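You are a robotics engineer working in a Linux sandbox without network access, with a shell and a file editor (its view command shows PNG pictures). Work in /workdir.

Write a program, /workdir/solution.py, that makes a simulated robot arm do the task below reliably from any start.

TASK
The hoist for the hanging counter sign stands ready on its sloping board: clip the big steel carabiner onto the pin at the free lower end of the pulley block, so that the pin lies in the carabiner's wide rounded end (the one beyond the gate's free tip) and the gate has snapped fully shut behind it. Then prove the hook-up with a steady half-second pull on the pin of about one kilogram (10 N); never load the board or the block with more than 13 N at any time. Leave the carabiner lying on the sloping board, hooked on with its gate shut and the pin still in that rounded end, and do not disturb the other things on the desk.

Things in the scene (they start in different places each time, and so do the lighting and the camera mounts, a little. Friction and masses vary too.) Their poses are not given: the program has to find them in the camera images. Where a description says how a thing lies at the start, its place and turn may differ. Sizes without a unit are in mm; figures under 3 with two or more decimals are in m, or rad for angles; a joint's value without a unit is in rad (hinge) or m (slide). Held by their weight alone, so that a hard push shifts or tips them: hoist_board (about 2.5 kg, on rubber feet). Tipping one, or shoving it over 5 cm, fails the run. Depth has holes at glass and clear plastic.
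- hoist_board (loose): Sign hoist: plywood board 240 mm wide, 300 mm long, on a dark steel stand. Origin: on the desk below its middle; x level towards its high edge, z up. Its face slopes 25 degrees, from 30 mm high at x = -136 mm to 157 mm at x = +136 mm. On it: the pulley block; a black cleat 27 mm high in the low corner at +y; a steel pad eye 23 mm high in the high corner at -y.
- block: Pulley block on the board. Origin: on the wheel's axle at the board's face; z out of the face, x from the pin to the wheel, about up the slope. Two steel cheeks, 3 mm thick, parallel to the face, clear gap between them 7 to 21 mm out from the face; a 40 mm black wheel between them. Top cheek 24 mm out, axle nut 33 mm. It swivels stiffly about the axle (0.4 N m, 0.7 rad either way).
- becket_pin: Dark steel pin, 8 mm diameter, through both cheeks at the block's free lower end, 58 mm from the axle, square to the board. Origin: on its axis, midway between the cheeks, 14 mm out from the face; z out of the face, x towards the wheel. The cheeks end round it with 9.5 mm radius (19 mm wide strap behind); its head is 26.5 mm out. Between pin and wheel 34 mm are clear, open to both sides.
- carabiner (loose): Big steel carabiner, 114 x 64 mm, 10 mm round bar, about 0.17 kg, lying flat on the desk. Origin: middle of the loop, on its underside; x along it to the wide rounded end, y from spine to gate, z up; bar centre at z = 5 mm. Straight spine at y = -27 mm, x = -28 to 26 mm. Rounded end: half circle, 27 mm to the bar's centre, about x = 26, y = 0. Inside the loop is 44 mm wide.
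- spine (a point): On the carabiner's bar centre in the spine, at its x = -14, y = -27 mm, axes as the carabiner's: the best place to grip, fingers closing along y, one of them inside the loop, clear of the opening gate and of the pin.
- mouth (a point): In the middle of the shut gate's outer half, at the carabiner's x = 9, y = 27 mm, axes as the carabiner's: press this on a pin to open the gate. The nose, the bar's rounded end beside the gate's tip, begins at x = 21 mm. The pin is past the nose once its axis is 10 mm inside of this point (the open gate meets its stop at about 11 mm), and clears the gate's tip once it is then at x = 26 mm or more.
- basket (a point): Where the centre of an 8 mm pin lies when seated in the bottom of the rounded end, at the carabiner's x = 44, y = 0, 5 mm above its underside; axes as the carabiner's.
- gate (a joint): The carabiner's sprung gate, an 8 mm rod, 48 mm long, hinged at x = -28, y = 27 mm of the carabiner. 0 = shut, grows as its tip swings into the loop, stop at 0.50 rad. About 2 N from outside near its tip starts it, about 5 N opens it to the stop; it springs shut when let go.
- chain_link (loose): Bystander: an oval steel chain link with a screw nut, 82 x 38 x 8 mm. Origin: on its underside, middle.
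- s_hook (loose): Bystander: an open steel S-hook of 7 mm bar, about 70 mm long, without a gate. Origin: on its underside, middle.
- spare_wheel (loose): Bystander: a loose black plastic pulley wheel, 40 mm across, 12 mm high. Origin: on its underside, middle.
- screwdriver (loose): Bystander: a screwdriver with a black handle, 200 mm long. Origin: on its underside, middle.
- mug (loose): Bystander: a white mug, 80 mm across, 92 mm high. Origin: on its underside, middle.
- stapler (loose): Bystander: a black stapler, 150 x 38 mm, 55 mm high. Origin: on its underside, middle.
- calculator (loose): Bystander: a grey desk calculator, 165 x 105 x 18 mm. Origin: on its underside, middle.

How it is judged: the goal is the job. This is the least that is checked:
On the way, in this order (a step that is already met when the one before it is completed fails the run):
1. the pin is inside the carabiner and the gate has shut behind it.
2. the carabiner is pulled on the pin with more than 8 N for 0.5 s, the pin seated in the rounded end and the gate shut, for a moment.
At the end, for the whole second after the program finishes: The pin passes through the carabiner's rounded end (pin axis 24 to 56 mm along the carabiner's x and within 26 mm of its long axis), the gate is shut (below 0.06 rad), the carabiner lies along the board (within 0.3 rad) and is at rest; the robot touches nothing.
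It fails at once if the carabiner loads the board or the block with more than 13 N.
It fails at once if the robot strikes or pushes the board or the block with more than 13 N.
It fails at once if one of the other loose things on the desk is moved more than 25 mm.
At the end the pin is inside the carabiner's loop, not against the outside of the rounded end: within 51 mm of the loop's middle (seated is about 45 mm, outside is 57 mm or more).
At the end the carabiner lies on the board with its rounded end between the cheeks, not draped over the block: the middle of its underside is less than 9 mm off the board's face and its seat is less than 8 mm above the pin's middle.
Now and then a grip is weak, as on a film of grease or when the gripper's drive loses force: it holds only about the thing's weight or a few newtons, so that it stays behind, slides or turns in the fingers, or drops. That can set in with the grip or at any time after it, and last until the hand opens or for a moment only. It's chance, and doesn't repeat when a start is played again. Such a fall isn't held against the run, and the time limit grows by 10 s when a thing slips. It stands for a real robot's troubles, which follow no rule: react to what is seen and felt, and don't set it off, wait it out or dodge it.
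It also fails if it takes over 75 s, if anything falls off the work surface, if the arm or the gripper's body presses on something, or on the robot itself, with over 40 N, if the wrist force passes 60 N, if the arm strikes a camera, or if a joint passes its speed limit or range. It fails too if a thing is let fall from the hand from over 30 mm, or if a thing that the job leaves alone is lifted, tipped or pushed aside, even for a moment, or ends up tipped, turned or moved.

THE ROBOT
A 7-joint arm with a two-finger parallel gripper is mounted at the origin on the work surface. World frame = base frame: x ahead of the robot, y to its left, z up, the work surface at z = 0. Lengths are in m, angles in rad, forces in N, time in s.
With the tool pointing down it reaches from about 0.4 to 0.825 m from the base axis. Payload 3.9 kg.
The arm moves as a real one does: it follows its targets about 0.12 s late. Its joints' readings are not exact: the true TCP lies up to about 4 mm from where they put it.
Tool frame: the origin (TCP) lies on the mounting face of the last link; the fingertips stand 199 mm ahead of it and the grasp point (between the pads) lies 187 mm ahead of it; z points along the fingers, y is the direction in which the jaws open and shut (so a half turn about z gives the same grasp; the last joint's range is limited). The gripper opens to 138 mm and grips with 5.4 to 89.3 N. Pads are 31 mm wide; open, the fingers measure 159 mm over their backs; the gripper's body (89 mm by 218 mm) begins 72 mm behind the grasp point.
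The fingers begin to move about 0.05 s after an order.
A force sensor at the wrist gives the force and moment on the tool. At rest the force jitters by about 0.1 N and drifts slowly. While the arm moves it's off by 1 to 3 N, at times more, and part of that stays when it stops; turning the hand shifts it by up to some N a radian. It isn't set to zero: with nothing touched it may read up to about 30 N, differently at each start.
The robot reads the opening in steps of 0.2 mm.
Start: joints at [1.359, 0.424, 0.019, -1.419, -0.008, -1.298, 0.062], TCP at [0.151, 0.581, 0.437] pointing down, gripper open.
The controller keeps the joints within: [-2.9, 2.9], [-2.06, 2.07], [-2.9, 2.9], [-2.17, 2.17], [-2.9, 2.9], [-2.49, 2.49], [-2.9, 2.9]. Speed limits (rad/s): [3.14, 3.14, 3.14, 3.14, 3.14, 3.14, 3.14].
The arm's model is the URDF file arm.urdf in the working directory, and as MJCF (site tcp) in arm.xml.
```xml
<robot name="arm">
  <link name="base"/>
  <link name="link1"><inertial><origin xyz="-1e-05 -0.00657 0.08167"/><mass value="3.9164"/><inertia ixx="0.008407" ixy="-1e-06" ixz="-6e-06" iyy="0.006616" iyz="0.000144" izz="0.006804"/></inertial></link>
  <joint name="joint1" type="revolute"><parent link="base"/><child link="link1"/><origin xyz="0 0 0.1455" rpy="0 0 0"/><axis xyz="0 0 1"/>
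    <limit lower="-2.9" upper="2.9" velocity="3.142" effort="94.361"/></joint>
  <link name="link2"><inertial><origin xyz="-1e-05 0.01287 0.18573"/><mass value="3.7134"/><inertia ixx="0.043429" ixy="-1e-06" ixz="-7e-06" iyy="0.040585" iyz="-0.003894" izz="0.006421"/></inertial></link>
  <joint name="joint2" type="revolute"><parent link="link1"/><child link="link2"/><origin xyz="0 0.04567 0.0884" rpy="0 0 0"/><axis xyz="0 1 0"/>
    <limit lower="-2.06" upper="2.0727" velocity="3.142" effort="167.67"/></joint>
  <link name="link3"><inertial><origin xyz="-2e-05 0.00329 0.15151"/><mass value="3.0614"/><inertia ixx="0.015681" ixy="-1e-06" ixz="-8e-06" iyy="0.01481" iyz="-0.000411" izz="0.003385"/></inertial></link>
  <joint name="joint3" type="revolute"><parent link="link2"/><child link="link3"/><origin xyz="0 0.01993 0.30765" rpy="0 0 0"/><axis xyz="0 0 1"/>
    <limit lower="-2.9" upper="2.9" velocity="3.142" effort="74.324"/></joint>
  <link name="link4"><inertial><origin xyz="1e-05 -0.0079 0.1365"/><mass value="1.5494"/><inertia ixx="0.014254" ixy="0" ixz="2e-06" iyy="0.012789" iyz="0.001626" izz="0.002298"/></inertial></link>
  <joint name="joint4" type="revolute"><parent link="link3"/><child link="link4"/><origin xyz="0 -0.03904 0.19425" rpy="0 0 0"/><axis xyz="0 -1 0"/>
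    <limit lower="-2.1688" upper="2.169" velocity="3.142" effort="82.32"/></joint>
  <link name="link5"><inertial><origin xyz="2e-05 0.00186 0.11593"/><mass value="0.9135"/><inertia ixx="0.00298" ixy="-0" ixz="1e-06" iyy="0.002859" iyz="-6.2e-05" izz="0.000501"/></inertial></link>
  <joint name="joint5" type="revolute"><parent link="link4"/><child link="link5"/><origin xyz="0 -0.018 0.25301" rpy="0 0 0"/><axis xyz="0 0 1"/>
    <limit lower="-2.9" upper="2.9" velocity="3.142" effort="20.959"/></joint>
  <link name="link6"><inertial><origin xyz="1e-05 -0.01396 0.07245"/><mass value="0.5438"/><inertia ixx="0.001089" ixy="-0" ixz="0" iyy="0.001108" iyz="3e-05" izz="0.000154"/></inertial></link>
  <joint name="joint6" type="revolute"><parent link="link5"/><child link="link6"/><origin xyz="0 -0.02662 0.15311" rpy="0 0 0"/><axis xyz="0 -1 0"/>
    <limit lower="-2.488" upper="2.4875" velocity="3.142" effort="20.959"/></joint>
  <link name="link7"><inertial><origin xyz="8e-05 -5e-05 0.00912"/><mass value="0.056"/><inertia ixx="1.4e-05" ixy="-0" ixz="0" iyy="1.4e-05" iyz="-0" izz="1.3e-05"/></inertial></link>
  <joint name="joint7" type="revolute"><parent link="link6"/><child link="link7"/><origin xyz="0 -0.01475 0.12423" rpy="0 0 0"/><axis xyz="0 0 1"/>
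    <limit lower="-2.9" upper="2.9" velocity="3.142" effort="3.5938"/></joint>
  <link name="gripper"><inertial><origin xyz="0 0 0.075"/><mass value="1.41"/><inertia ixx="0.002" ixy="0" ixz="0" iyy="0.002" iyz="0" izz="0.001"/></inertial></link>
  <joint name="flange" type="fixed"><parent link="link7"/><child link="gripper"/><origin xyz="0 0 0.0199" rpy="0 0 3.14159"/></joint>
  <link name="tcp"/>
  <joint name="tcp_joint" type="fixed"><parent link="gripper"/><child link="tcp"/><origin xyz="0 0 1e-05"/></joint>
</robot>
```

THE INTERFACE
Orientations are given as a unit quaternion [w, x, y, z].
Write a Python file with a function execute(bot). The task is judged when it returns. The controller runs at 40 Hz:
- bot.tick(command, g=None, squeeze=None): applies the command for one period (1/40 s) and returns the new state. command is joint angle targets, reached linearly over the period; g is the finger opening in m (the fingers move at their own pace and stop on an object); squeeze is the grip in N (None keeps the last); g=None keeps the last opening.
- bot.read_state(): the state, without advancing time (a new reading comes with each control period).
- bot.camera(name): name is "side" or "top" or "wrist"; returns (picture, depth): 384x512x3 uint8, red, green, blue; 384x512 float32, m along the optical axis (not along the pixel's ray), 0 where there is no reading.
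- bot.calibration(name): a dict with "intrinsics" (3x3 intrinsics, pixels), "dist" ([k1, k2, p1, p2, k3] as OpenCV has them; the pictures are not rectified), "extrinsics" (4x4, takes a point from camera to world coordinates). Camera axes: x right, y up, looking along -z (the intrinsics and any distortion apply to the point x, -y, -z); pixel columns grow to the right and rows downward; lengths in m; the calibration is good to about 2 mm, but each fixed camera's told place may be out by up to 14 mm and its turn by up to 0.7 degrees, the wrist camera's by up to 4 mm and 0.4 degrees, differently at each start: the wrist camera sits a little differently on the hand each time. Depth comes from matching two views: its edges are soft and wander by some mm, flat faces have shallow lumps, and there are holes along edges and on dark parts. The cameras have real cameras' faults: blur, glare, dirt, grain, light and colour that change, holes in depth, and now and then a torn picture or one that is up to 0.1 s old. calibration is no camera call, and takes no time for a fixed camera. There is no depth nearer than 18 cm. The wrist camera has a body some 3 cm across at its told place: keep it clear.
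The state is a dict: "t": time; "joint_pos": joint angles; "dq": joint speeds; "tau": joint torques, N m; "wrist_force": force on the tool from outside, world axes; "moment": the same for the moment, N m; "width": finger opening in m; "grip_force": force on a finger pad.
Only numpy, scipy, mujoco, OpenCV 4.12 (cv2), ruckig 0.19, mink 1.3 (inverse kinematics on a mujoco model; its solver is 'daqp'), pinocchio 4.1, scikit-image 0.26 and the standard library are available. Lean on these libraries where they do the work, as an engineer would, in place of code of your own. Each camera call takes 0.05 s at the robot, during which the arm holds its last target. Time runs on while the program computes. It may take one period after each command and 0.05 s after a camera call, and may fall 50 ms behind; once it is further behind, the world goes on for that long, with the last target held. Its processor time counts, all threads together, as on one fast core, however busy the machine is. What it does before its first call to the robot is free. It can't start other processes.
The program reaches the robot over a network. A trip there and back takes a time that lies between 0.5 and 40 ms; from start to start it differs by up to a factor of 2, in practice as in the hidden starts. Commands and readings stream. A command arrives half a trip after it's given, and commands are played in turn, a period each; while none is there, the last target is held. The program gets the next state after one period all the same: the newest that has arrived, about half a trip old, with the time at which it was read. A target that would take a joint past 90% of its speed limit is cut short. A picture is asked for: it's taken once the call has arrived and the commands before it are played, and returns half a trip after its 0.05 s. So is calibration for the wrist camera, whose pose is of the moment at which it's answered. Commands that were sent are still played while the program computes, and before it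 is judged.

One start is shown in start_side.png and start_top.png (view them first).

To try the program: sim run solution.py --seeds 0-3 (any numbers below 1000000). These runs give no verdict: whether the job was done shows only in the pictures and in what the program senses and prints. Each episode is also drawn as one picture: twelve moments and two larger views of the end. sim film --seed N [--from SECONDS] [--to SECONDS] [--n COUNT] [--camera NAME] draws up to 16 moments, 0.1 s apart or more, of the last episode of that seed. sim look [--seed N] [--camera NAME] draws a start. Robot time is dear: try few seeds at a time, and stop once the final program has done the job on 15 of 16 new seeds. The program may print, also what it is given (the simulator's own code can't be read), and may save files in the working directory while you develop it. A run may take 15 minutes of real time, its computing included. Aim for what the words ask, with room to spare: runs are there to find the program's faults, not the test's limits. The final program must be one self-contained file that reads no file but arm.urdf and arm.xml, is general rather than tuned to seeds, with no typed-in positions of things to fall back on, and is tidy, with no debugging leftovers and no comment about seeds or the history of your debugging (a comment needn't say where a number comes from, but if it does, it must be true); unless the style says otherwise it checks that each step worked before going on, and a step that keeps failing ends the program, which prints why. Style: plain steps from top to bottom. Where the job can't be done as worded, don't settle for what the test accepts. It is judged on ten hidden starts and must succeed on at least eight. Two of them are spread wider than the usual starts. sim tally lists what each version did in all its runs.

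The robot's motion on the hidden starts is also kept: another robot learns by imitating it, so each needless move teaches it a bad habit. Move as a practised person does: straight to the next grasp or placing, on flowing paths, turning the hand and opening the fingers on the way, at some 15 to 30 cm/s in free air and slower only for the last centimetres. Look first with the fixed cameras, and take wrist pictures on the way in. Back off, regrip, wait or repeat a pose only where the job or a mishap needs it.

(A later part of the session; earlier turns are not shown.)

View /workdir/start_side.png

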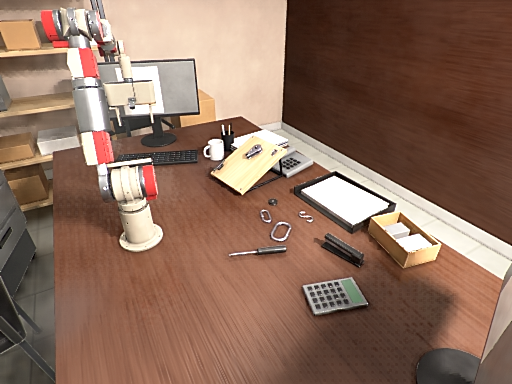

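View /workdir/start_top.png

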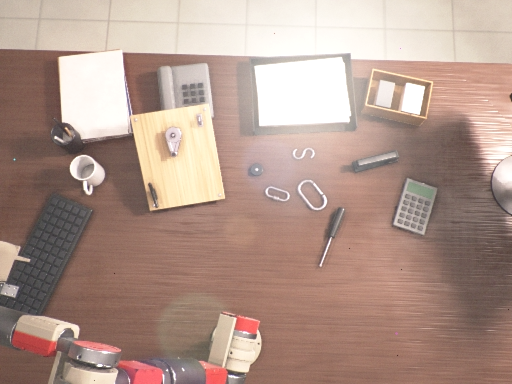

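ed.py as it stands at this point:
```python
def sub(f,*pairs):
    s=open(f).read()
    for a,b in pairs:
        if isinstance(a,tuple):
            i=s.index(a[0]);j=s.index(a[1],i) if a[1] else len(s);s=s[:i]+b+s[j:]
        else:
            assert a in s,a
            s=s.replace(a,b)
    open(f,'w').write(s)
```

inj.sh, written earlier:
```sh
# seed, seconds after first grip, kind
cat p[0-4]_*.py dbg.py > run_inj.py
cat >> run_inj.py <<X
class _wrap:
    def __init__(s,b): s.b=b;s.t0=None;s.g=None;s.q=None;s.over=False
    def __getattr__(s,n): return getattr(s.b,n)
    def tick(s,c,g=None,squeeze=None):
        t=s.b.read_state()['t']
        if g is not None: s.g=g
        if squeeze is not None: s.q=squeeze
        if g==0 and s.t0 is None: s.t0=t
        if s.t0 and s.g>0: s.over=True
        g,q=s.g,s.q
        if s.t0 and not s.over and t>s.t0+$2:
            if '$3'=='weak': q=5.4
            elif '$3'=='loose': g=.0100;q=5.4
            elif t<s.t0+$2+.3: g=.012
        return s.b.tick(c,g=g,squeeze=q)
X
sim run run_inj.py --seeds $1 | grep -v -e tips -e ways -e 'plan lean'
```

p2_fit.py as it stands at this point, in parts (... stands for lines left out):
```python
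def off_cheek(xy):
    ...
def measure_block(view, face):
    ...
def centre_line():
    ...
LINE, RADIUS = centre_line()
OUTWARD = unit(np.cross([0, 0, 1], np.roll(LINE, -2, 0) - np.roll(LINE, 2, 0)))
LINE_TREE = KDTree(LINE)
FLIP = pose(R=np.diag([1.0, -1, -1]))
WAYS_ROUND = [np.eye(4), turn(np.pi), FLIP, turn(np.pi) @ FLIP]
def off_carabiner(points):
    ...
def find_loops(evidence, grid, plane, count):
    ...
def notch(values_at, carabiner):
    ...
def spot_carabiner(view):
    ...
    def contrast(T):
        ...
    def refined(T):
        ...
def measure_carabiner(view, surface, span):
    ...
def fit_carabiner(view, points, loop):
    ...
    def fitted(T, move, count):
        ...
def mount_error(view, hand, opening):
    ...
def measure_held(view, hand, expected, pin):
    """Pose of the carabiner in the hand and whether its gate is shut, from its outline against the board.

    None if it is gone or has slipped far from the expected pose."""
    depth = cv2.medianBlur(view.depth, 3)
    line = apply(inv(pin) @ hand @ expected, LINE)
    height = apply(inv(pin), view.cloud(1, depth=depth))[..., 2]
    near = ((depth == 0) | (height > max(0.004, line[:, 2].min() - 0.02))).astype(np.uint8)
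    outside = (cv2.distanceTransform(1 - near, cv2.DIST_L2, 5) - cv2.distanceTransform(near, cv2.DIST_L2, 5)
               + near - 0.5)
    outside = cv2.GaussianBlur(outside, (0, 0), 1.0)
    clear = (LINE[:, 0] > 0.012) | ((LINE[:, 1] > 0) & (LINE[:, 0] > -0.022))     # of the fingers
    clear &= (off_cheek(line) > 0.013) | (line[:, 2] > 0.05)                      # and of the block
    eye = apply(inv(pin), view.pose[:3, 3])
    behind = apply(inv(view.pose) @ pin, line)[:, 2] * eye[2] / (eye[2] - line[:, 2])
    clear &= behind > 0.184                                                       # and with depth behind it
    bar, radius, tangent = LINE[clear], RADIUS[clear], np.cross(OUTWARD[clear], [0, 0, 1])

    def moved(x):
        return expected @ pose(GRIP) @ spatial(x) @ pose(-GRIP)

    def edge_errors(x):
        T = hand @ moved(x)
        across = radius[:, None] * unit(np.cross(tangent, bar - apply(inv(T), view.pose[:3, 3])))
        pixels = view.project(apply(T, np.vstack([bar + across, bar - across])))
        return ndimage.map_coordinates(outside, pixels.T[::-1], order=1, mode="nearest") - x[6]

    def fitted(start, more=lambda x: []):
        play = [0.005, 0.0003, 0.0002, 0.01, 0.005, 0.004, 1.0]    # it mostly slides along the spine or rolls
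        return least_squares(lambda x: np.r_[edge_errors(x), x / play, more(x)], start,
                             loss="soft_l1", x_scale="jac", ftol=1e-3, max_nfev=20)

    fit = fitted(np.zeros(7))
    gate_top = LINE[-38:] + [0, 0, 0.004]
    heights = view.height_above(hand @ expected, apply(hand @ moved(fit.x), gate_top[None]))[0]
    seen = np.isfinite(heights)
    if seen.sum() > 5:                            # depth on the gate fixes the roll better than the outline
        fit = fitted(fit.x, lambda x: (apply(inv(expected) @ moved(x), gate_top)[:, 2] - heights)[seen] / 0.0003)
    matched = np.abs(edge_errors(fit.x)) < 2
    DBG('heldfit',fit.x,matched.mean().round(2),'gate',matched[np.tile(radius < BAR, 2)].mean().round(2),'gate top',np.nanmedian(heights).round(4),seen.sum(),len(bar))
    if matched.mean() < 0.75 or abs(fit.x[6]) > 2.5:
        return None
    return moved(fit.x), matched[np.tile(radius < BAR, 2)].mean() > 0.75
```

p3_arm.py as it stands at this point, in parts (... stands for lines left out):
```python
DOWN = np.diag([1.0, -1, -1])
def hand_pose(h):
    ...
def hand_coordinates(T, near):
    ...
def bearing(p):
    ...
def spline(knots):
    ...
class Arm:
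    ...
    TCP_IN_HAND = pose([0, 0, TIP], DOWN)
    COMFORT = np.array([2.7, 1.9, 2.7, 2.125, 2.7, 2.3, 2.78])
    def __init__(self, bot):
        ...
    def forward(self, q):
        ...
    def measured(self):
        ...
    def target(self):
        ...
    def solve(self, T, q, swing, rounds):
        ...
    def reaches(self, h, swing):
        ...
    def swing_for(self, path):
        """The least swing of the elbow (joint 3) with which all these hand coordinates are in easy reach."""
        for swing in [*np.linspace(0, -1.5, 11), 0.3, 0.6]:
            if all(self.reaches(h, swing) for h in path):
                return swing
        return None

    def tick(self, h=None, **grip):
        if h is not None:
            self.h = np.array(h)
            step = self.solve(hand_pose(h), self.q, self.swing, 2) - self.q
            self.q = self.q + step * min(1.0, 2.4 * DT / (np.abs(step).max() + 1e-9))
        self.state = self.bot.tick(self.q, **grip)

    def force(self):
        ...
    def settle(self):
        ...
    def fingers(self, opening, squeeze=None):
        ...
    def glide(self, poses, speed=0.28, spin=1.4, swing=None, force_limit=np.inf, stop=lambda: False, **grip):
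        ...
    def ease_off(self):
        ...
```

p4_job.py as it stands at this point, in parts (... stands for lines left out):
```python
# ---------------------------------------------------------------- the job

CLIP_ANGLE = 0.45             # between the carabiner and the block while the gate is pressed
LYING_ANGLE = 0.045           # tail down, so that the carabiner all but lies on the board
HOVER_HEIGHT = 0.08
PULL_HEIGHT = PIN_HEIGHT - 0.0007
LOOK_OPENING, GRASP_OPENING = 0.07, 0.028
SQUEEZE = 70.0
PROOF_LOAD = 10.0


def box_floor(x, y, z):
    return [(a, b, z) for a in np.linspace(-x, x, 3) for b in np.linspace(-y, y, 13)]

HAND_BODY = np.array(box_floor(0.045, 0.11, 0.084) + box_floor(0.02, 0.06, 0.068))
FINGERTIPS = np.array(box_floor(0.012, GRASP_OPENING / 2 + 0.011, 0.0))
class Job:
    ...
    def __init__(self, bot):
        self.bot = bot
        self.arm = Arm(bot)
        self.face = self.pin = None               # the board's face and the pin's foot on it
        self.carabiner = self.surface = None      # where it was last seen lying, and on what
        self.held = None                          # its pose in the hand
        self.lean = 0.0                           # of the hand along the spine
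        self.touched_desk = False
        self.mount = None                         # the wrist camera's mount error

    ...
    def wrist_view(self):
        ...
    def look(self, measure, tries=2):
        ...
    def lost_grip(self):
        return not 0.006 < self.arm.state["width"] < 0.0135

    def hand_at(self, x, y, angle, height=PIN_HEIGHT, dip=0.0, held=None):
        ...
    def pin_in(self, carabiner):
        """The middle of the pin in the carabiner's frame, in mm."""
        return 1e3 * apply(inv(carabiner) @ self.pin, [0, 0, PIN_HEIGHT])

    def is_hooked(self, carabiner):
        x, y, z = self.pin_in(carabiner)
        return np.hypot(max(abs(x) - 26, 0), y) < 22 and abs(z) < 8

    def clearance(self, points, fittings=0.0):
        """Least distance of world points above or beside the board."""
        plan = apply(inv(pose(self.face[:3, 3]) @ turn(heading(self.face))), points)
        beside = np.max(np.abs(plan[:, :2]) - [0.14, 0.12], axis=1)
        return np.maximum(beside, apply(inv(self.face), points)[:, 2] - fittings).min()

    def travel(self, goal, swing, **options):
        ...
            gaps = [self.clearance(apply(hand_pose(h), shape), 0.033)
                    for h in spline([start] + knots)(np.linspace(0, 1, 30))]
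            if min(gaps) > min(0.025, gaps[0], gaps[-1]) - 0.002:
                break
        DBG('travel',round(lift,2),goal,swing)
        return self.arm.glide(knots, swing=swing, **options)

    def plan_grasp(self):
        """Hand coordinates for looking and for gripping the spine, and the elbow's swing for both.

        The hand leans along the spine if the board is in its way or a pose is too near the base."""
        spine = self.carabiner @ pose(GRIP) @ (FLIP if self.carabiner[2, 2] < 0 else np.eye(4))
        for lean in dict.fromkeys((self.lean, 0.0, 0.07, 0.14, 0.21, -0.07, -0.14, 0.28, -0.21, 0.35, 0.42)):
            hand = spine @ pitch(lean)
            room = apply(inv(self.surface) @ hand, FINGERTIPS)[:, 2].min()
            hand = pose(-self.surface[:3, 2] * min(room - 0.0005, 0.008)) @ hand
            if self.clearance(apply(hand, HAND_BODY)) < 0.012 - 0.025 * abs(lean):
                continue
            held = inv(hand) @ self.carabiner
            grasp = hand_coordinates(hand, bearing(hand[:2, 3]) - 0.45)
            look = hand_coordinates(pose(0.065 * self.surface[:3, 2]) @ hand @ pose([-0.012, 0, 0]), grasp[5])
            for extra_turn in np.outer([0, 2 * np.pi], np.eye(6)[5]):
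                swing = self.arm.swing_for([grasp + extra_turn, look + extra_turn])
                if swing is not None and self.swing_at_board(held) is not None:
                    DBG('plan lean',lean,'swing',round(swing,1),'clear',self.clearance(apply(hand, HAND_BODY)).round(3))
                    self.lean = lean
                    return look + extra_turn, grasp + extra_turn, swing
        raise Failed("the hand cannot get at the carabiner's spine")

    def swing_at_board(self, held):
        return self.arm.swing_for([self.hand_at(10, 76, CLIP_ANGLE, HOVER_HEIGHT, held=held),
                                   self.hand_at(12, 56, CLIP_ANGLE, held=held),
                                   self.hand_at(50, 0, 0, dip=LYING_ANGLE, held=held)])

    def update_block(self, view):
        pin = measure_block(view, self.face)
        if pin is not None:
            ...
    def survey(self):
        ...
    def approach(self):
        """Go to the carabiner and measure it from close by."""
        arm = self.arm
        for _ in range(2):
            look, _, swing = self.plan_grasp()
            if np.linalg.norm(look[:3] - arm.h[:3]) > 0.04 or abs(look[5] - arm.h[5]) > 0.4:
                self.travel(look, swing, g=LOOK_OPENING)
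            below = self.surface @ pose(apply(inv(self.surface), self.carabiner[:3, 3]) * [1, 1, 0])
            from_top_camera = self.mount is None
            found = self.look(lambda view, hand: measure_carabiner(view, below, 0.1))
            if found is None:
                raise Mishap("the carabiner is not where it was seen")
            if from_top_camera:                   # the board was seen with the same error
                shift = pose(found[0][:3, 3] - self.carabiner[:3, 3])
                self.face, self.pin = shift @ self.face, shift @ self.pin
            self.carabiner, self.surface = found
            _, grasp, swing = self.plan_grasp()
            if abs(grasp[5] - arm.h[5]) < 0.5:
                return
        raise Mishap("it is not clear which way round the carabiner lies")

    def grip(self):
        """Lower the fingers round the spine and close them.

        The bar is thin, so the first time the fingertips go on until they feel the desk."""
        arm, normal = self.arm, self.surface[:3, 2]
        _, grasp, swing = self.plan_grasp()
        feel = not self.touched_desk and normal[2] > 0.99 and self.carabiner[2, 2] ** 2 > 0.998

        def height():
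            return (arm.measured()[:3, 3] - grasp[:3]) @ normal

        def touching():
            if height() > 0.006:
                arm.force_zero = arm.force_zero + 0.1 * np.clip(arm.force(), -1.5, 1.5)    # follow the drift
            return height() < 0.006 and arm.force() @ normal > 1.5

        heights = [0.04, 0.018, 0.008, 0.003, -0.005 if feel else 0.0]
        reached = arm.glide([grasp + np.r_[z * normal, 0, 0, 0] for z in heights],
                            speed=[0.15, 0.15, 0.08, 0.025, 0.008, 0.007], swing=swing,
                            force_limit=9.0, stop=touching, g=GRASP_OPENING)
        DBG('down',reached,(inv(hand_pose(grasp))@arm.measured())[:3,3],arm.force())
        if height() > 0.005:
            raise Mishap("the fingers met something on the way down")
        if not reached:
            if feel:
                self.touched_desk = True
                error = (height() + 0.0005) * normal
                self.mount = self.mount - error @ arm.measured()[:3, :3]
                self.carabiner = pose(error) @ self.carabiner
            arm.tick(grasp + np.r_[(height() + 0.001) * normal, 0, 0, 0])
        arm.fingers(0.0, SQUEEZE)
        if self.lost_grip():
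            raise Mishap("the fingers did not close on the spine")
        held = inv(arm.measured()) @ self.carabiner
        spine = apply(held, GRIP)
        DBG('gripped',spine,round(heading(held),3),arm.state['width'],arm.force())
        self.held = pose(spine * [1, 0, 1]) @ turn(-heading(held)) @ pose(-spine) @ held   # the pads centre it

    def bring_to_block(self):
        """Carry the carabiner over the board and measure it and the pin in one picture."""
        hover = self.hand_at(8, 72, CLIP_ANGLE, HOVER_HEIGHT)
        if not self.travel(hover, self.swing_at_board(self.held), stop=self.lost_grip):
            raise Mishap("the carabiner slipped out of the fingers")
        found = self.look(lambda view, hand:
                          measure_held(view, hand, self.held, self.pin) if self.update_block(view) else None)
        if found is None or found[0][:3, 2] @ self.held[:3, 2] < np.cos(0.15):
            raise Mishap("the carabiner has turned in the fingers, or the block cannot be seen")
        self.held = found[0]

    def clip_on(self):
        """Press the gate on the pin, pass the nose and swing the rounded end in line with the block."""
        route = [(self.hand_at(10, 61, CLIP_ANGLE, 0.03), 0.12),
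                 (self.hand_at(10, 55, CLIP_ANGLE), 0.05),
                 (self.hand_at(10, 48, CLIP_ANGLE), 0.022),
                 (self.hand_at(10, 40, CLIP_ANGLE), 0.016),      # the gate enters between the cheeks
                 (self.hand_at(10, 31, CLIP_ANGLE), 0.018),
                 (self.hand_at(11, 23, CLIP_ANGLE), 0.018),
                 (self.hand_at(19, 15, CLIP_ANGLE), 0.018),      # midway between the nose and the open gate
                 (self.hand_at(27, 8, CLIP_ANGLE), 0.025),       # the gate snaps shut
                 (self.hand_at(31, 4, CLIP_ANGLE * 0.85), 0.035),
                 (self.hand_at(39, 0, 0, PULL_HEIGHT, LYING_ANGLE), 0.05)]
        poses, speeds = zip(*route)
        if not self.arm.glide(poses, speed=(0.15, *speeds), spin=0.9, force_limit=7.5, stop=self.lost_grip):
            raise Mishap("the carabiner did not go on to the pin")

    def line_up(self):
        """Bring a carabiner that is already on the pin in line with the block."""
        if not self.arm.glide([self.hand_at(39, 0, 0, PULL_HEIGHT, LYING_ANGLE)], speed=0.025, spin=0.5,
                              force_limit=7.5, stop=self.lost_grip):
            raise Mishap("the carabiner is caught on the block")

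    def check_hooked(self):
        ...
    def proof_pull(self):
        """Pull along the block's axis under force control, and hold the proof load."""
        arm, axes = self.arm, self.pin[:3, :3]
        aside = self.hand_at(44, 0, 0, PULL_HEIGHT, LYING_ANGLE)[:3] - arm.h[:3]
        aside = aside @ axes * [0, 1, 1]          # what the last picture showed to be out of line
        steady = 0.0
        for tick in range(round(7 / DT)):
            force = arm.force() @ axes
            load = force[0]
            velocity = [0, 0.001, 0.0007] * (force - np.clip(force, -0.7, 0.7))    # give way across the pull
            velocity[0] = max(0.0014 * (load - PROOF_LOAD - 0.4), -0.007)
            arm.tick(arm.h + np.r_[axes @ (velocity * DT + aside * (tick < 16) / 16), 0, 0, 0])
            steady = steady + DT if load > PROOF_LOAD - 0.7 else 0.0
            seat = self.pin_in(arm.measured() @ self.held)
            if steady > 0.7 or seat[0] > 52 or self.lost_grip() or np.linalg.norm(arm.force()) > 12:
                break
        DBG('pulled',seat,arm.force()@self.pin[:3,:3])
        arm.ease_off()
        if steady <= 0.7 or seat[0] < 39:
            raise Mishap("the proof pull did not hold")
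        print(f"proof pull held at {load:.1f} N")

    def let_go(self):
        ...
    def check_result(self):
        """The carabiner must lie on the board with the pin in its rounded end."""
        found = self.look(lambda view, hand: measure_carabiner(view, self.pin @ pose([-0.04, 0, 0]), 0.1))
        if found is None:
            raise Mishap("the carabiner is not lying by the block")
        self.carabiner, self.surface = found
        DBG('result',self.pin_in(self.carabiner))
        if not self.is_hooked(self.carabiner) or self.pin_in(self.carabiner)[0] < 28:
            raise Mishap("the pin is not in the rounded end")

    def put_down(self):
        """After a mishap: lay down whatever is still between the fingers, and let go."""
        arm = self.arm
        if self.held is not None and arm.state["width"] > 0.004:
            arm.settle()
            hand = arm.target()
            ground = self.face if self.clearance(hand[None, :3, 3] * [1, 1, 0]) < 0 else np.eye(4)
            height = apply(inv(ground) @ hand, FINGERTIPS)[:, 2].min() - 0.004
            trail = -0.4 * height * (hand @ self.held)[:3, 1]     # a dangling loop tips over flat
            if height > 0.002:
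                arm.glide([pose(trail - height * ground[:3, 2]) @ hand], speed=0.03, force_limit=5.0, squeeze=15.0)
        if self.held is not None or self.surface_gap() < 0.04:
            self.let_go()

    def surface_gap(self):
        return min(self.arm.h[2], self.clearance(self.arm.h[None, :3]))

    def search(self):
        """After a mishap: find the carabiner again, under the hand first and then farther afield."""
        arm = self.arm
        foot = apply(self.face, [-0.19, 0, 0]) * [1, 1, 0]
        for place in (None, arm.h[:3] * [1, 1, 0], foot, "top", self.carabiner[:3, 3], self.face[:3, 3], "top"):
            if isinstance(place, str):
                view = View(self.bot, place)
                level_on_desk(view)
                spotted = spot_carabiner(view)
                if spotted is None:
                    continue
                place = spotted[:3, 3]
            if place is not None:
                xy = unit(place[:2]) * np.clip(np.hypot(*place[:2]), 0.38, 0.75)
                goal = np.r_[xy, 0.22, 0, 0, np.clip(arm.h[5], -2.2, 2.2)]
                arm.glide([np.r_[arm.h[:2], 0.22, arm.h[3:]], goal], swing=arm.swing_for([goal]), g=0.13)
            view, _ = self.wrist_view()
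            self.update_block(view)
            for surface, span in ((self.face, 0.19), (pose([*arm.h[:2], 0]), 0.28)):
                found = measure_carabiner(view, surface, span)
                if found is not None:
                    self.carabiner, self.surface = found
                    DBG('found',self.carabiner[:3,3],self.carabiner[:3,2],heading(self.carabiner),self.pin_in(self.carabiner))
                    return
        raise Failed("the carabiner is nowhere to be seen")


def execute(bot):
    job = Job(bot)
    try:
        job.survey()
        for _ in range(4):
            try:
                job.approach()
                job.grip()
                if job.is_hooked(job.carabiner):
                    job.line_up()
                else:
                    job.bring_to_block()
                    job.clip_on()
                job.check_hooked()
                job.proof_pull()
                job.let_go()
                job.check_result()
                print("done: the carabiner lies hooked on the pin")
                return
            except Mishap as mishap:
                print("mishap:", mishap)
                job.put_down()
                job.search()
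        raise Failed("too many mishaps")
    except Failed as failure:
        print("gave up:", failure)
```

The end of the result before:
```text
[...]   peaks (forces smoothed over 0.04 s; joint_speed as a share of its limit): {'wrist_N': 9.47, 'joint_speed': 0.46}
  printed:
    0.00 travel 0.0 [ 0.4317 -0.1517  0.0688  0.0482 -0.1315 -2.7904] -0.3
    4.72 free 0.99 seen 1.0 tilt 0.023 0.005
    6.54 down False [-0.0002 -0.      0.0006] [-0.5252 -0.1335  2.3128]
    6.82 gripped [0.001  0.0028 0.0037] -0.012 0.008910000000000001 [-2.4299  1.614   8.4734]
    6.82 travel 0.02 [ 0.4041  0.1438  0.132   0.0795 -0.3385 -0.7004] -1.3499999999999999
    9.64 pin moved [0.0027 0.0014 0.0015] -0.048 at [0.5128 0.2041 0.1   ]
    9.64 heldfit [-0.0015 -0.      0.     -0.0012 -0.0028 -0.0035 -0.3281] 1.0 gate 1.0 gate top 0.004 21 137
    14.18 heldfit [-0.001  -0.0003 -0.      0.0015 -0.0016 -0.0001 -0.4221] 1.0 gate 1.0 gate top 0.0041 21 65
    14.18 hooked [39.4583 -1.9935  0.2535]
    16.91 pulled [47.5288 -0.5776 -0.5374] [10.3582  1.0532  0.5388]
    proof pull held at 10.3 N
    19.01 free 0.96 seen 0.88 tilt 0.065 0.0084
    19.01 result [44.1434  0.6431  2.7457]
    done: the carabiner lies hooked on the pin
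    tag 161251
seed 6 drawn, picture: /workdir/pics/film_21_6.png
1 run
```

```bash
cd /workdir; python plot.py 143099 13 22.5; sim tally | tail -8
```

View /workdir/d/m.png

View /workdir/pics/film_18_8.png

```text
lag 0.125
version 4, run.py: 3 runs, on seeds 1-3; peak wrist force 11 N, highest fall 1 mm, largest shift of a thing to be left alone 0 mm
version 5, run.py: 4 runs, on seeds 3-5,12; peak wrist force 24 N, highest fall 1 mm, largest shift of a thing to be left alone 0 mm
version 6, run.py: 5 runs, on seeds 3,6-9; peak wrist force 10 N, highest fall 10 mm, largest shift of a thing to be left alone 0 mm
version 7, run_inj.py: 1 runs, on seeds 8; peak wrist force 5 N, highest fall 69 mm, largest shift of a thing to be left alone 1 mm
version 8, run_inj.py: 1 runs, on seeds 9; peak wrist force 23 N, highest fall 38 mm, largest shift of a thing to be left alone 11 mm
version 9, run_inj.py: 1 runs, on seeds 7; peak wrist force 10 N, highest fall 10 mm, largest shift of a thing to be left alone 0 mm
version 10, run_inj.py: 1 runs, on seeds 6; peak wrist force 10 N, highest fall 0 mm, largest shift of a thing to be left alone 0 mm
The program as it stands hasn't run.
```

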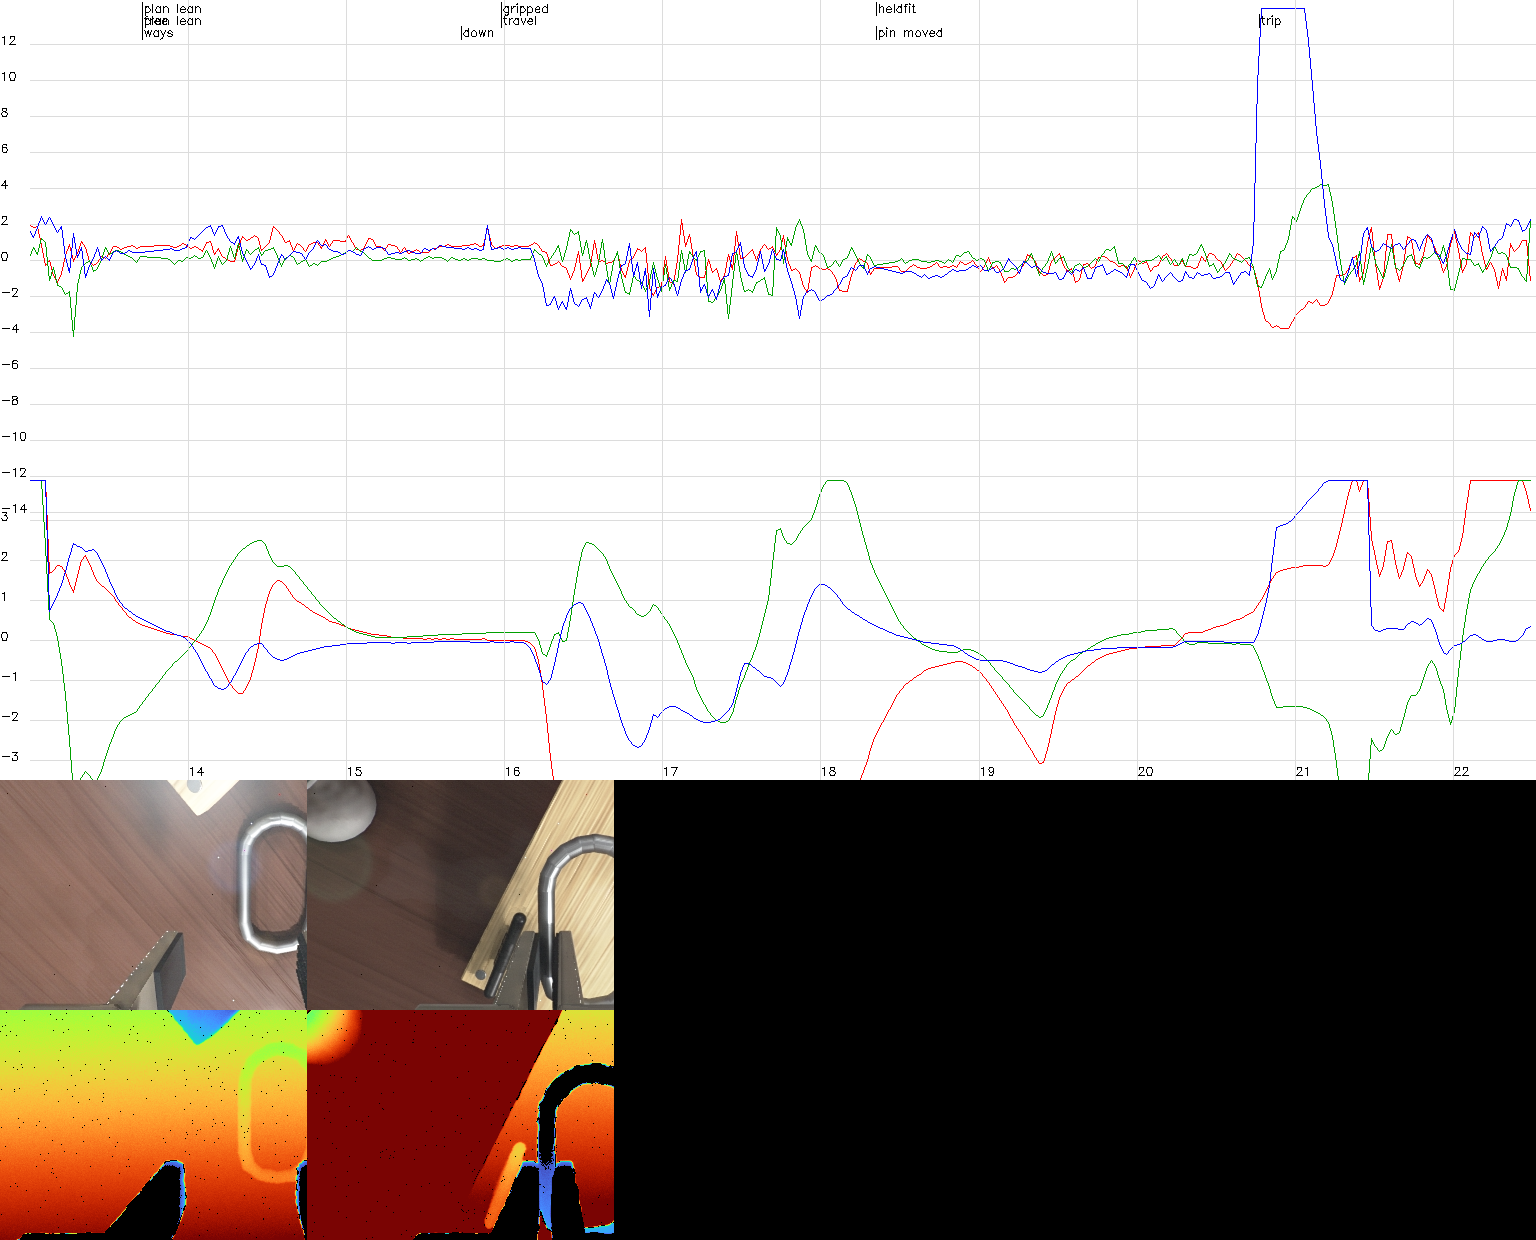

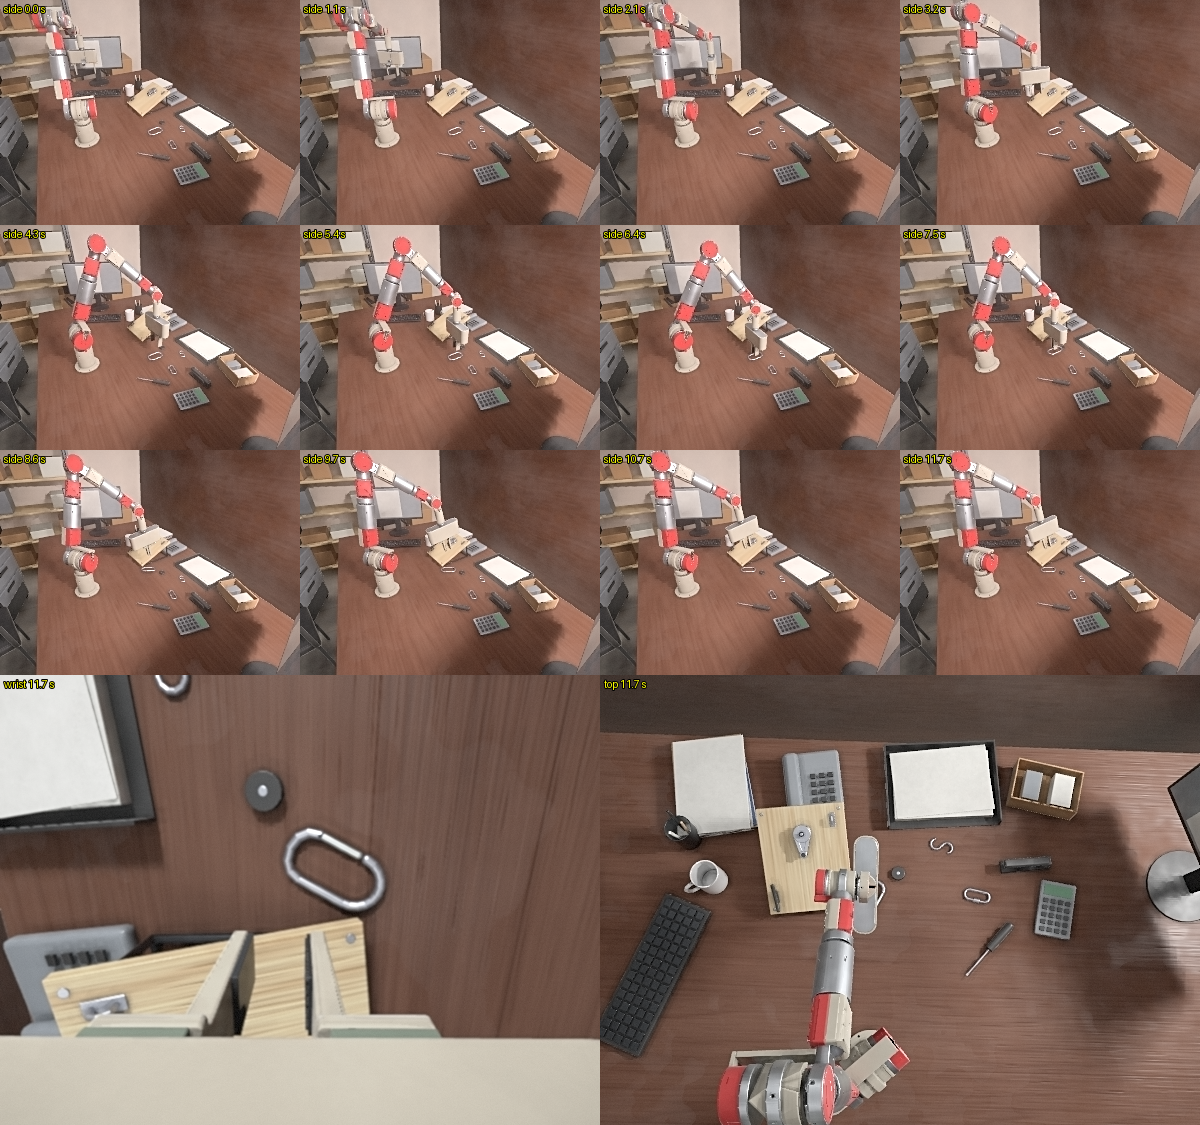

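```bash
cd /workdir; python - <<'E'
from ed import sub
sub('p2_fit.py',("LINE[-38:] + [0, 0, 0.004]","LINE[-38:] + [0, 0, 0.004 * np.sign(expected[2, 2])]"))
sub('p3_arm.py',('''    def tick(self, h=None''','''    def posture_for(self, *poses):
        """Hand coordinates for some nearby poses and one elbow swing that suits them all, or None."""
        for near in bearing(poses[0][:2, 3]) + np.array([-0.45, 2.5]):
            first = hand_coordinates(poses[0], near)
            path = [hand_coordinates(T, first[5]) for T in poses]
            swing = self.swing_for(path)
            if swing is not None:
                return *path, swing
        return None

    def tick(self, h=None'''))
sub('p4_job.py',
("        return not 0.006 < self.arm.state[\"width\"] < 0.0135","        return not 0.006 < self.arm.state[\"width\"] < 0.016 or self.arm.state[\"grip_force\"] < 0.15 * SQUEEZE"),
(("    def plan_grasp","    def swing_at_board"),'''    def plan_grasp(self):
        """Hand coordinates for looking and for gripping, and the elbow's swing for both.

        The hand leans along the spine if the board is in its way or a pose is too near the base.
        Failing that, it takes the bar elsewhere, which only serves to move the carabiner."""
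        side = FLIP if self.carabiner[2, 2] < 0 else np.eye(4)
        leans = dict.fromkeys((self.lean, 0.0, 0.07, 0.14, 0.21, -0.07, -0.14, 0.28, -0.21, 0.35, 0.42))
        grips = [(pose(GRIP), lean, True) for lean in leans]
        grips += [(pose(LINE[i]) @ turn(bearing(OUTWARD[i]) + np.pi / 2), 0.0, False) for i in range(20, 200, 12)]
        for place, lean, by_spine in grips:
            hand = self.carabiner @ place @ side @ pitch(lean)
            room = apply(inv(self.surface) @ hand, FINGERTIPS)[:, 2].min()
            hand = pose(-self.surface[:3, 2] * min(room - TIP_GAP, 0.008)) @ hand
            if self.clearance(apply(hand, HAND_BODY)) < 0.012 - 0.025 * abs(lean):
                continue
            if self.clearance(apply(hand, FINGERTIPS)) < -0.01:       # under the board
                continue
            plan = self.arm.posture_for(pose(0.065 * self.surface[:3, 2]) @ hand @ pose([-0.012, 0, 0]), hand)
            if plan and not (by_spine and self.swing_at_board(inv(hand) @ self.carabiner) is None):
                DBG('plan lean',lean,by_spine,'swing',plan[2],'clear',self.clearance(apply(hand, HAND_BODY)).round(3))
                self.lean, self.by_spine = lean, by_spine
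                return plan
        raise Failed("the hand cannot get at the carabiner")

'''),
("SQUEEZE = 70.0","TIP_GAP = 0.0005              # between the fingertips and the surface when gripping\nSQUEEZE = 70.0"),
("(height() + 0.0005)","(height() + TIP_GAP)"),
("        self.touched_desk = False\n","        self.by_spine = True                      # whether the planned grip is the one for clipping on\n        self.touched_desk = False\n        self.first_place = None                   # where the carabiner lay at the start: a clear spot\n"),
("            from_top_camera = self.mount is None\n",""),
("            if from_top_camera:                   # the board was seen with the same error\n","            if self.first_place is None:          # the top camera saw the board with the same error\n                self.first_place = found[0]\n"),
('''        if self.lost_grip():
            raise Mishap("the fingers did not close on the spine")
        held = inv(arm.measured()) @ self.carabiner
''','''        if self.lost_grip():
            raise Mishap("the fingers have no hold on the bar")
        self.held = held = inv(arm.measured()) @ self.carabiner
        if not self.by_spine:
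            raise Mishap("the carabiner has to be moved to get at its spine")
'''),
(("        hover = self.hand_at(8","    def clip_on"),'''        hover = self.hand_at(8, 72, CLIP_ANGLE, HOVER_HEIGHT)
        if not self.travel(hover, self.swing_at_board(self.held), stop=self.lost_grip):
            raise Mishap("the grip gave way while carrying")

        def measure(view, hand):
            return measure_held(view, hand, self.held, self.pin) if self.update_block(view) else None

        found = self.look(measure, tries=1)
        if found is None:                         # glare or dirt may hide the block from here
            self.arm.glide([self.hand_at(-4, 82, CLIP_ANGLE, HOVER_HEIGHT + 0.015)], speed=0.1)
            found = self.look(measure)
        if found is None or found[0][:3, 2] @ self.held[:3, 2] < np.cos(0.15):
            raise Mishap("the carabiner has turned in the fingers, or the block cannot be seen")
        self.held = found[0]

'''),
('''            raise Mishap("the carabiner did not go on''','''            x, y, _ = self.pin_in(self.arm.measured() @ self.held)
            if x < 21 and self.arm.state["width"] > 0.004:        # not past the gate: back out
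                way_out = [self.hand_at(10, max(y, 25), CLIP_ANGLE), poses[2], poses[1]] if y < 50 else []
                self.arm.glide([*way_out, poses[0], hover], speed=[0.02] * (len(way_out) + 1) + [0.06, 0.12],
                               force_limit=7.5)
            raise Mishap("the carabiner did not go on'''),
("        poses, speeds = zip(*route)\n","        poses, speeds = zip(*route)\n        hover = self.arm.h\n"),
('''caught on the block")
''','''caught on the block")
        self.arm.settle()
'''),
("steady <= 0.7 or seat[0] < 39","steady <= 0.7 or seat[0] < 40"),
('''        if not self.is_hooked(self.carabiner) or self.pin_in(self.carabiner)[0] < 28:
''','''        if not self.lies_seated():
'''),
("    def clearance(",'''    def lies_seated(self):
        return self.is_hooked(self.carabiner) and self.pin_in(self.carabiner)[0] > 30

    def clearance('''),
(("    def put_down","    def search"),'''    def put_down(self):
        """After a mishap: let go, but first take a carabiner that is held aloft back to the desk."""
        arm = self.arm
        low = min(arm.h[2], self.clearance(arm.h[None, :3])) < 0.018
        holding = self.held is not None and arm.state["width"] > 0.004
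        if holding and not (low and self.by_spine):
            carabiner = self.first_place @ (FLIP if self.held[2, 2] * self.first_place[2, 2] < 0 else np.eye(4))
            hand = pose([0, 0, 0.003]) @ carabiner @ inv(self.held)
            slant = 0.03 * carabiner[:3, 1] + [0, 0, 0.08]        # a dangling loop tips over flat this way
            plan = arm.posture_for(pose(slant) @ hand, hand)
            if plan is None:
                raise Failed("there is no place to put the carabiner down")
            above, down, swing = plan
            if np.linalg.norm(arm.h[:3] - down[:3]) > 0.1 or low:
                self.travel(above, swing, stop=lambda: arm.state["width"] < 0.004)
            if arm.state["width"] < 0.004:
                holding = False
            else:
                arm.glide([down], speed=[0.1, 0.025], swing=swing, force_limit=15.0, squeeze=20.0)
        if holding or low:
            self.let_go()
        self.held = None

'''),
(("def execute",None),'''def execute(bot):
    job = Job(bot)
    try:
        job.survey()
        for _ in range(5):
            proved = False
            try:
                job.approach()
                job.grip()
                if job.is_hooked(job.carabiner):
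                    job.line_up()
                else:
                    job.bring_to_block()
                    job.clip_on()
                    job.check_hooked()
                job.proof_pull()
                proved = True
                job.let_go()
                job.check_result()
                break
            except Mishap as mishap:
                print("mishap:", mishap)
                job.put_down()
                job.search()
                if proved and job.lies_seated():
                    break
        else:
            raise Failed("too many mishaps")
        print("done: the carabiner lies hooked on the pin")
    except Failed as failure:
        print("gave up:", failure)
'''))
import pickle,glob
for f in glob.glob('d/log*'):
    L=pickle.load(open(f,'rb'));t=[t for t,m in L['marks'] if m[0]=='gripped']
    if t: g=[x[0]['grip_force'] for x in L['ticks'] if t[0]<=x[0]['t']<t[0]+9];print(f,round(g[0]),round(min(g)),round(max(g)))
E
bash inj.sh 8 1.3 drop; bash inj.sh 9 2.3 drop; bash inj.sh 7 0.5 weak;  bash inj.sh 6 5.0 weak
```

```text
d/log_141957.pkl 69 69 69
d/log_159444.pkl 72 0 72
seed 8: ran (41.51 s, 1.26 s of it while the program computed)
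  peaks (forces smoothed over 0.04 s; joint_speed as a share of its limit): {'wrist_N': 10.12, 'joint_speed': 0.65}
  printed:
    0.00 travel 0.0 [ 0.4623 -0.1116  0.0655  0.      0.     -3.0816] -0.3
    4.78 free 0.99 seen 1.0 tilt 0.025 0.005
    6.58 down False [-0.      0.      0.0009] [-0.3244  0.8909  4.8708]
    6.86 gripped [ 0.0004 -0.0023  0.005 ] 0.003 0.008910000000000001 [ 0.0041 -0.6595  3.8164]
    6.86 travel 0.0 [ 0.4769  0.1194  0.1366  0.0563 -0.4246 -0.4105] -0.8999999999999999
    mishap: the grip gave way while carrying
    8.23 travel 0.0 [ 0.4519 -0.1305  0.0795  0.003   0.0038 -3.0778] -0.3
    8.83 free 0.71 seen 0.42 tilt 0.218 -0.011
    8.83 free 0.99 seen 0.32 tilt 0.538 -0.0215
    8.83 free 0.81 seen 0.34 tilt 0.279 -0.0016
    8.83 free 0.98 seen 0.97 tilt 0.005 0.005
    8.83 found [0.4565 0.0177 0.0035] [ 0.0088 -0.0034  1.    ] 2.75472494284614 [ -19.0331 -209.7839  106.2642]
    8.83 travel 0.0 [ 0.4035  0.0266  0.0645  0.0034  0.0088 -1.1326] -0.44999999999999996
    10.87 free 0.99 seen 1.0 tilt 0.003 0.005
    12.98 down True [-0.0002  0.0004  0.0001] [ 0.267  -0.1315  0.4109]
    mishap: the carabiner has to be moved to get at its spine
    13.23 travel 0.0 [ 0.3985 -0.181   0.0801  0.0047  0.0064 -0.6744] -0.15
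    18.41 free 0.99 seen 0.94 tilt 0.023 0.0051
    18.41 found [ 0.4348 -0.1258  0.0028] [ 0.0093 -0.0012  1.    ] -2.9800187501410256 [-170.033  -306.9844  107.3776]
    18.41 travel 0.0 [ 0.4547 -0.0953  0.0632  0.0012  0.0093 -2.98  ] -0.15
    21.18 free 0.98 seen 1.0 tilt 0.023 0.005
    23.18 down True [-0.     -0.      0.0001] [-0.1462  0.1507  0.3439]
    23.43 gripped [ 0.0001 -0.      0.0045] -0.001 0.008910000000000001 [-0.0514  0.1788  0.2353]
    23.43 travel 0.0 [ 0.477   0.1193  0.1372  0.054  -0.4259 -0.411 ] -0.8999999999999999
    mishap: the grip gave way while carrying
    24.53 free 0.99 seen 1.0 tilt 0.022 0.0052
    24.53 found [ 0.4406 -0.1164  0.0033] [ 0.0061 -0.0041  1.    ] -2.9462777303176337 [-173.2138 -293.2526  105.5797]
    25.02 free 0.99 seen 1.0 tilt 0.027 0.005
    26.95 down False [ 0.0006 -0.0001 -0.0006] [-0.5473  0.7262  4.8276]
    27.23 gripped [-0.0002 -0.0034  0.0052] 0.014 0.008910000000000001 [-0.0133 -1.4783  9.92  ]
    27.23 travel 0.0 [ 0.4775  0.1192  0.1366  0.0555 -0.427  -0.4107] -0.8999999999999999
    30.15 pin moved [-0.0061 -0.0054  0.0032] 0.045 at [0.5534 0.1994 0.097 ]
    30.15 heldfit [-0.0005 -0.0005 -0.0002 -0.0169  0.0002  0.     -0.1069] 1.0 gate 1.0 gate top 0.0029 26 137
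    34.72 heldfit [-0.0005 -0.0002  0.      0.0099  0.0038  0.0019 -0.2285] 1.0 gate 1.0 gate top 0.0046 25 80
    34.72 hooked [39.1918 -1.5003  1.5225]
    38.06 pulled [44.6414  0.9736 -0.577 ] [ 9.646   2.275  -1.3921]
    proof pull held at 9.6 N
    40.06 free 0.99 seen 0.87 tilt 0.065 0.0083
    40.06 result [43.8307  3.6243  2.6562]
    done: the carabiner lies hooked on the pin
    tag 159444
seed 8 drawn, picture: /workdir/pics/film_22_8.png
1 run
seed 9: ran (28.2 s, 0.7 s of it while the program computed)
  peaks (forces smoothed over 0.04 s; joint_speed as a share of its limit): {'wrist_N': 9.47, 'joint_speed': 0.56}
  printed:
    0.00 travel 0.0 [ 0.4927 -0.2388  0.0655  0.      0.     -2.5881] 0.0
    4.88 free 0.99 seen 1.0 tilt 0.025 0.0051
    6.98 down False [ 0.0006  0.0003 -0.0014] [-0.5107  0.3976  3.3827]
    7.26 gripped [-0.0005 -0.0017  0.005 ] 0.007 0.008910000000000001 [-0.1069  0.072   3.3789]
    7.26 travel 0.0 [ 0.4707  0.0375  0.1444  0.0079 -0.4341 -0.3562] -1.05
    mishap: the grip gave way while carrying
    9.63 travel 0.0 [ 0.4846 -0.2715  0.0813 -0.0002  0.0088 -2.5992] 0.0
    10.23 pin moved [-0.0092 -0.0023  0.0028] -0.035 at [0.5407 0.1206 0.0978]
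    10.23 free 0.86 seen 0.33 tilt 0.25 0.0185
    10.23 free 0.87 seen 0.39 tilt 0.174 0.0236
    10.23 free 0.85 seen 0.33 tilt 0.357 0.0321
    10.23 free 1.0 seen 1.0 tilt 0.019 0.0049
    10.23 found [ 0.4069 -0.0732  0.0026] [-0.0013 -0.0013 -1.    ] 0.5716707964845507 [ 212.2361  -93.643  -108.364 ]
    10.23 travel 0.0 [ 0.3721 -0.0634  0.0631 -0.0013  0.0013  0.5717] -0.75
    12.44 free 0.99 seen 0.97 tilt 0.025 0.0051
    14.47 down True [0.0001 0.0001 0.    ] [ 0.0803  0.0029 -0.0849]
    14.72 gripped [-0.0001 -0.0001  0.0045] 0.001 0.008910000000000001 [ 0.0525 -0.1861  0.1959]
    14.72 travel 0.04 [ 0.4494  0.197   0.1391  0.0065 -0.4349  0.5081] -1.05
    16.94 pin moved [ 0.0001 -0.0028  0.0006] 0.003 at [0.5407 0.1178 0.0984]
    16.94 heldfit [ 0.0004  0.0006  0.      0.0023 -0.0015  0.0067 -0.1688] 1.0 gate 1.0 gate top -0.0039 25 137
    21.56 heldfit [-0.0008 -0.0004  0.      0.002  -0.0013 -0.0007 -0.2394] 1.0 gate 1.0 gate top -0.0038 25 80
    21.56 hooked [38.8473 -0.7637  0.0036]
    24.68 pulled [45.4724 -0.823  -0.1171] [ 9.8365  1.1898 -1.4714]
    proof pull held at 9.8 N
    26.77 free 0.95 seen 0.89 tilt 0.072 0.0084
    26.77 result [44.3597 -1.7528 -2.801 ]
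    done: the carabiner lies hooked on the pin
    tag 143099
seed 9 drawn, picture: /workdir/pics/film_23_9.png
1 run
seed 7: ran (26.66 s, 0.87 s of it while the program computed)
  peaks (forces smoothed over 0.04 s; joint_speed as a share of its limit): {'wrist_N': 9.81, 'joint_speed': 0.43}
  printed:
    0.00 travel 0.02 [ 0.5193 -0.0767  0.0655  0.      0.     -2.4012] 0.0
    4.83 free 0.99 seen 1.0 tilt 0.026 0.0049
    6.84 down False [ 0.0001  0.0001 -0.0008] [-0.3669  0.2453  2.4509]
    7.12 gripped [0.0004 0.0004 0.005 ] 0.005 0.008910000000000001 [-0.6851  0.4948  4.461 ]
    7.12 travel 0.04 [ 0.4494  0.1422  0.1379 -0.046  -0.4361 -0.6091] -1.05
    mishap: the grip gave way while carrying
    10.14 free 1.0 seen 0.91 tilt 0.031 0.0048
    10.14 found [ 0.5169 -0.1039  0.0029] [ 0.0041 -0.0044  1.    ] -2.417673908131345 [-226.7559 -218.7932  106.4231]
    10.61 free 0.99 seen 0.92 tilt 0.025 0.0049
    12.67 down True [-0.     -0.      0.0001] [0.269  0.189  0.1159]
    12.92 gripped [ 0.0001 -0.0002  0.0045] -0.002 0.009072 [ 0.2475 -0.0153  0.3505]
    12.92 travel 0.04 [ 0.4493  0.1421  0.1385 -0.0451 -0.4356 -0.6089] -1.05
    15.57 pin moved [-0.0022 -0.0074  0.0002] 0.07 at [0.545  0.2021 0.097 ]
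    15.57 heldfit [ 0.0009 -0.0019 -0.     -0.0108  0.0018  0.008  -0.2691] 1.0 gate 1.0 gate top 0.0034 27 137
    20.12 heldfit [-0.0013 -0.0001  0.0001  0.0064 -0.0002  0.0013 -0.3485] 1.0 gate 1.0 gate top 0.0044 28 80
    20.12 hooked [40.0353 -2.4311  0.873 ]
    23.34 pulled [44.9307  2.1022 -0.712 ] [ 9.869   0.5336 -2.1376]
    proof pull held at 9.7 N
    25.22 free 0.98 seen 0.88 tilt 0.067 0.0083
    25.22 result [43.7304  5.1452  2.8376]
    done: the carabiner lies hooked on the pin
    tag 118300
seed 7 drawn, picture: /workdir/pics/film_24_7.png
1 run
seed 6: ran (36.69 s, 0.6 s of it while the program computed)
  peaks (forces smoothed over 0.04 s; joint_speed as a share of its limit): {'wrist_N': 9.65, 'joint_speed': 0.65}
  printed:
    0.00 travel 0.0 [ 0.4317 -0.1517  0.0688  0.0482 -0.1315 -2.7904] -0.3
    4.72 free 0.99 seen 1.0 tilt 0.024 0.0051
    6.68 down False [ 0.     -0.     -0.0005] [-0.0388 -0.0075  1.5212]
    6.96 gripped [0.001  0.0027 0.0037] -0.012 0.008910000000000001 [-2.5929  0.5286  7.3548]
    6.96 travel 0.02 [ 0.4034  0.1439  0.1331  0.0796 -0.3395 -0.7004] -1.3499999999999999
    9.78 pin moved [0.0034 0.001  0.0001] -0.047 at [0.5131 0.2036 0.1001]
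    9.78 heldfit [-0.0015 -0.0002 -0.     -0.0022 -0.0014 -0.0012 -0.2779] 1.0 gate 1.0 gate top 0.0038 21 137
    mishap: the carabiner did not go on to the pin
    14.32 travel 0.0 [ 0.4325 -0.1751  0.0826  0.0468 -0.1282 -2.8018] -0.3
    20.57 free 0.98 seen 0.92 tilt 0.025 0.005
    20.57 found [ 0.4198 -0.1761  0.0033] [ 0.0032 -0.0007  1.    ] -2.796786163901634 [-210.3389 -328.1238  109.4891]
    20.98 free 0.99 seen 0.93 tilt 0.026 0.0049
    23.03 down True [-0.     -0.      0.0001] [ 0.0069 -0.2429  0.0802]
    23.28 gripped [-0.0003  0.      0.0028] -0.001 0.008748 [ 0.0053 -0.19    0.4815]
    23.28 travel 0.02 [ 0.4051  0.147   0.136   0.0852 -0.3315 -0.7469] -1.3499999999999999
    26.08 pin moved [ 0.0005 -0.0004  0.    ] -0.002 at [0.5134 0.203  0.1003]
    26.08 heldfit [ 0.0001 -0.0005 -0.     -0.0047  0.0019 -0.0038 -0.2584] 1.0 gate 1.0 gate top 0.0037 24 137
    30.62 heldfit [-0.0014  0.      0.      0.0016 -0.0011 -0.0006 -0.3947] 1.0 gate 1.0 gate top 0.0041 24 72
    30.62 hooked [39.3729 -1.7963  0.3701]
    33.15 pulled [46.0367  1.1537  0.0163] [10.3621  0.1106 -0.8151]
    proof pull held at 10.3 N
    35.25 free 1.0 seen 0.87 tilt 0.065 0.0085
    35.25 result [43.8708  2.4512  2.8358]
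    done: the carabiner lies hooked on the pin
    tag 161251
seed 6 drawn, picture: /workdir/pics/film_25_6.png
1 run
Traceback (most recent call last):
  File "<stdin>", line 148, in <module>
ValueError: The truth value of an array with more than one element is ambiguous. Use a.any() or a.all()
```

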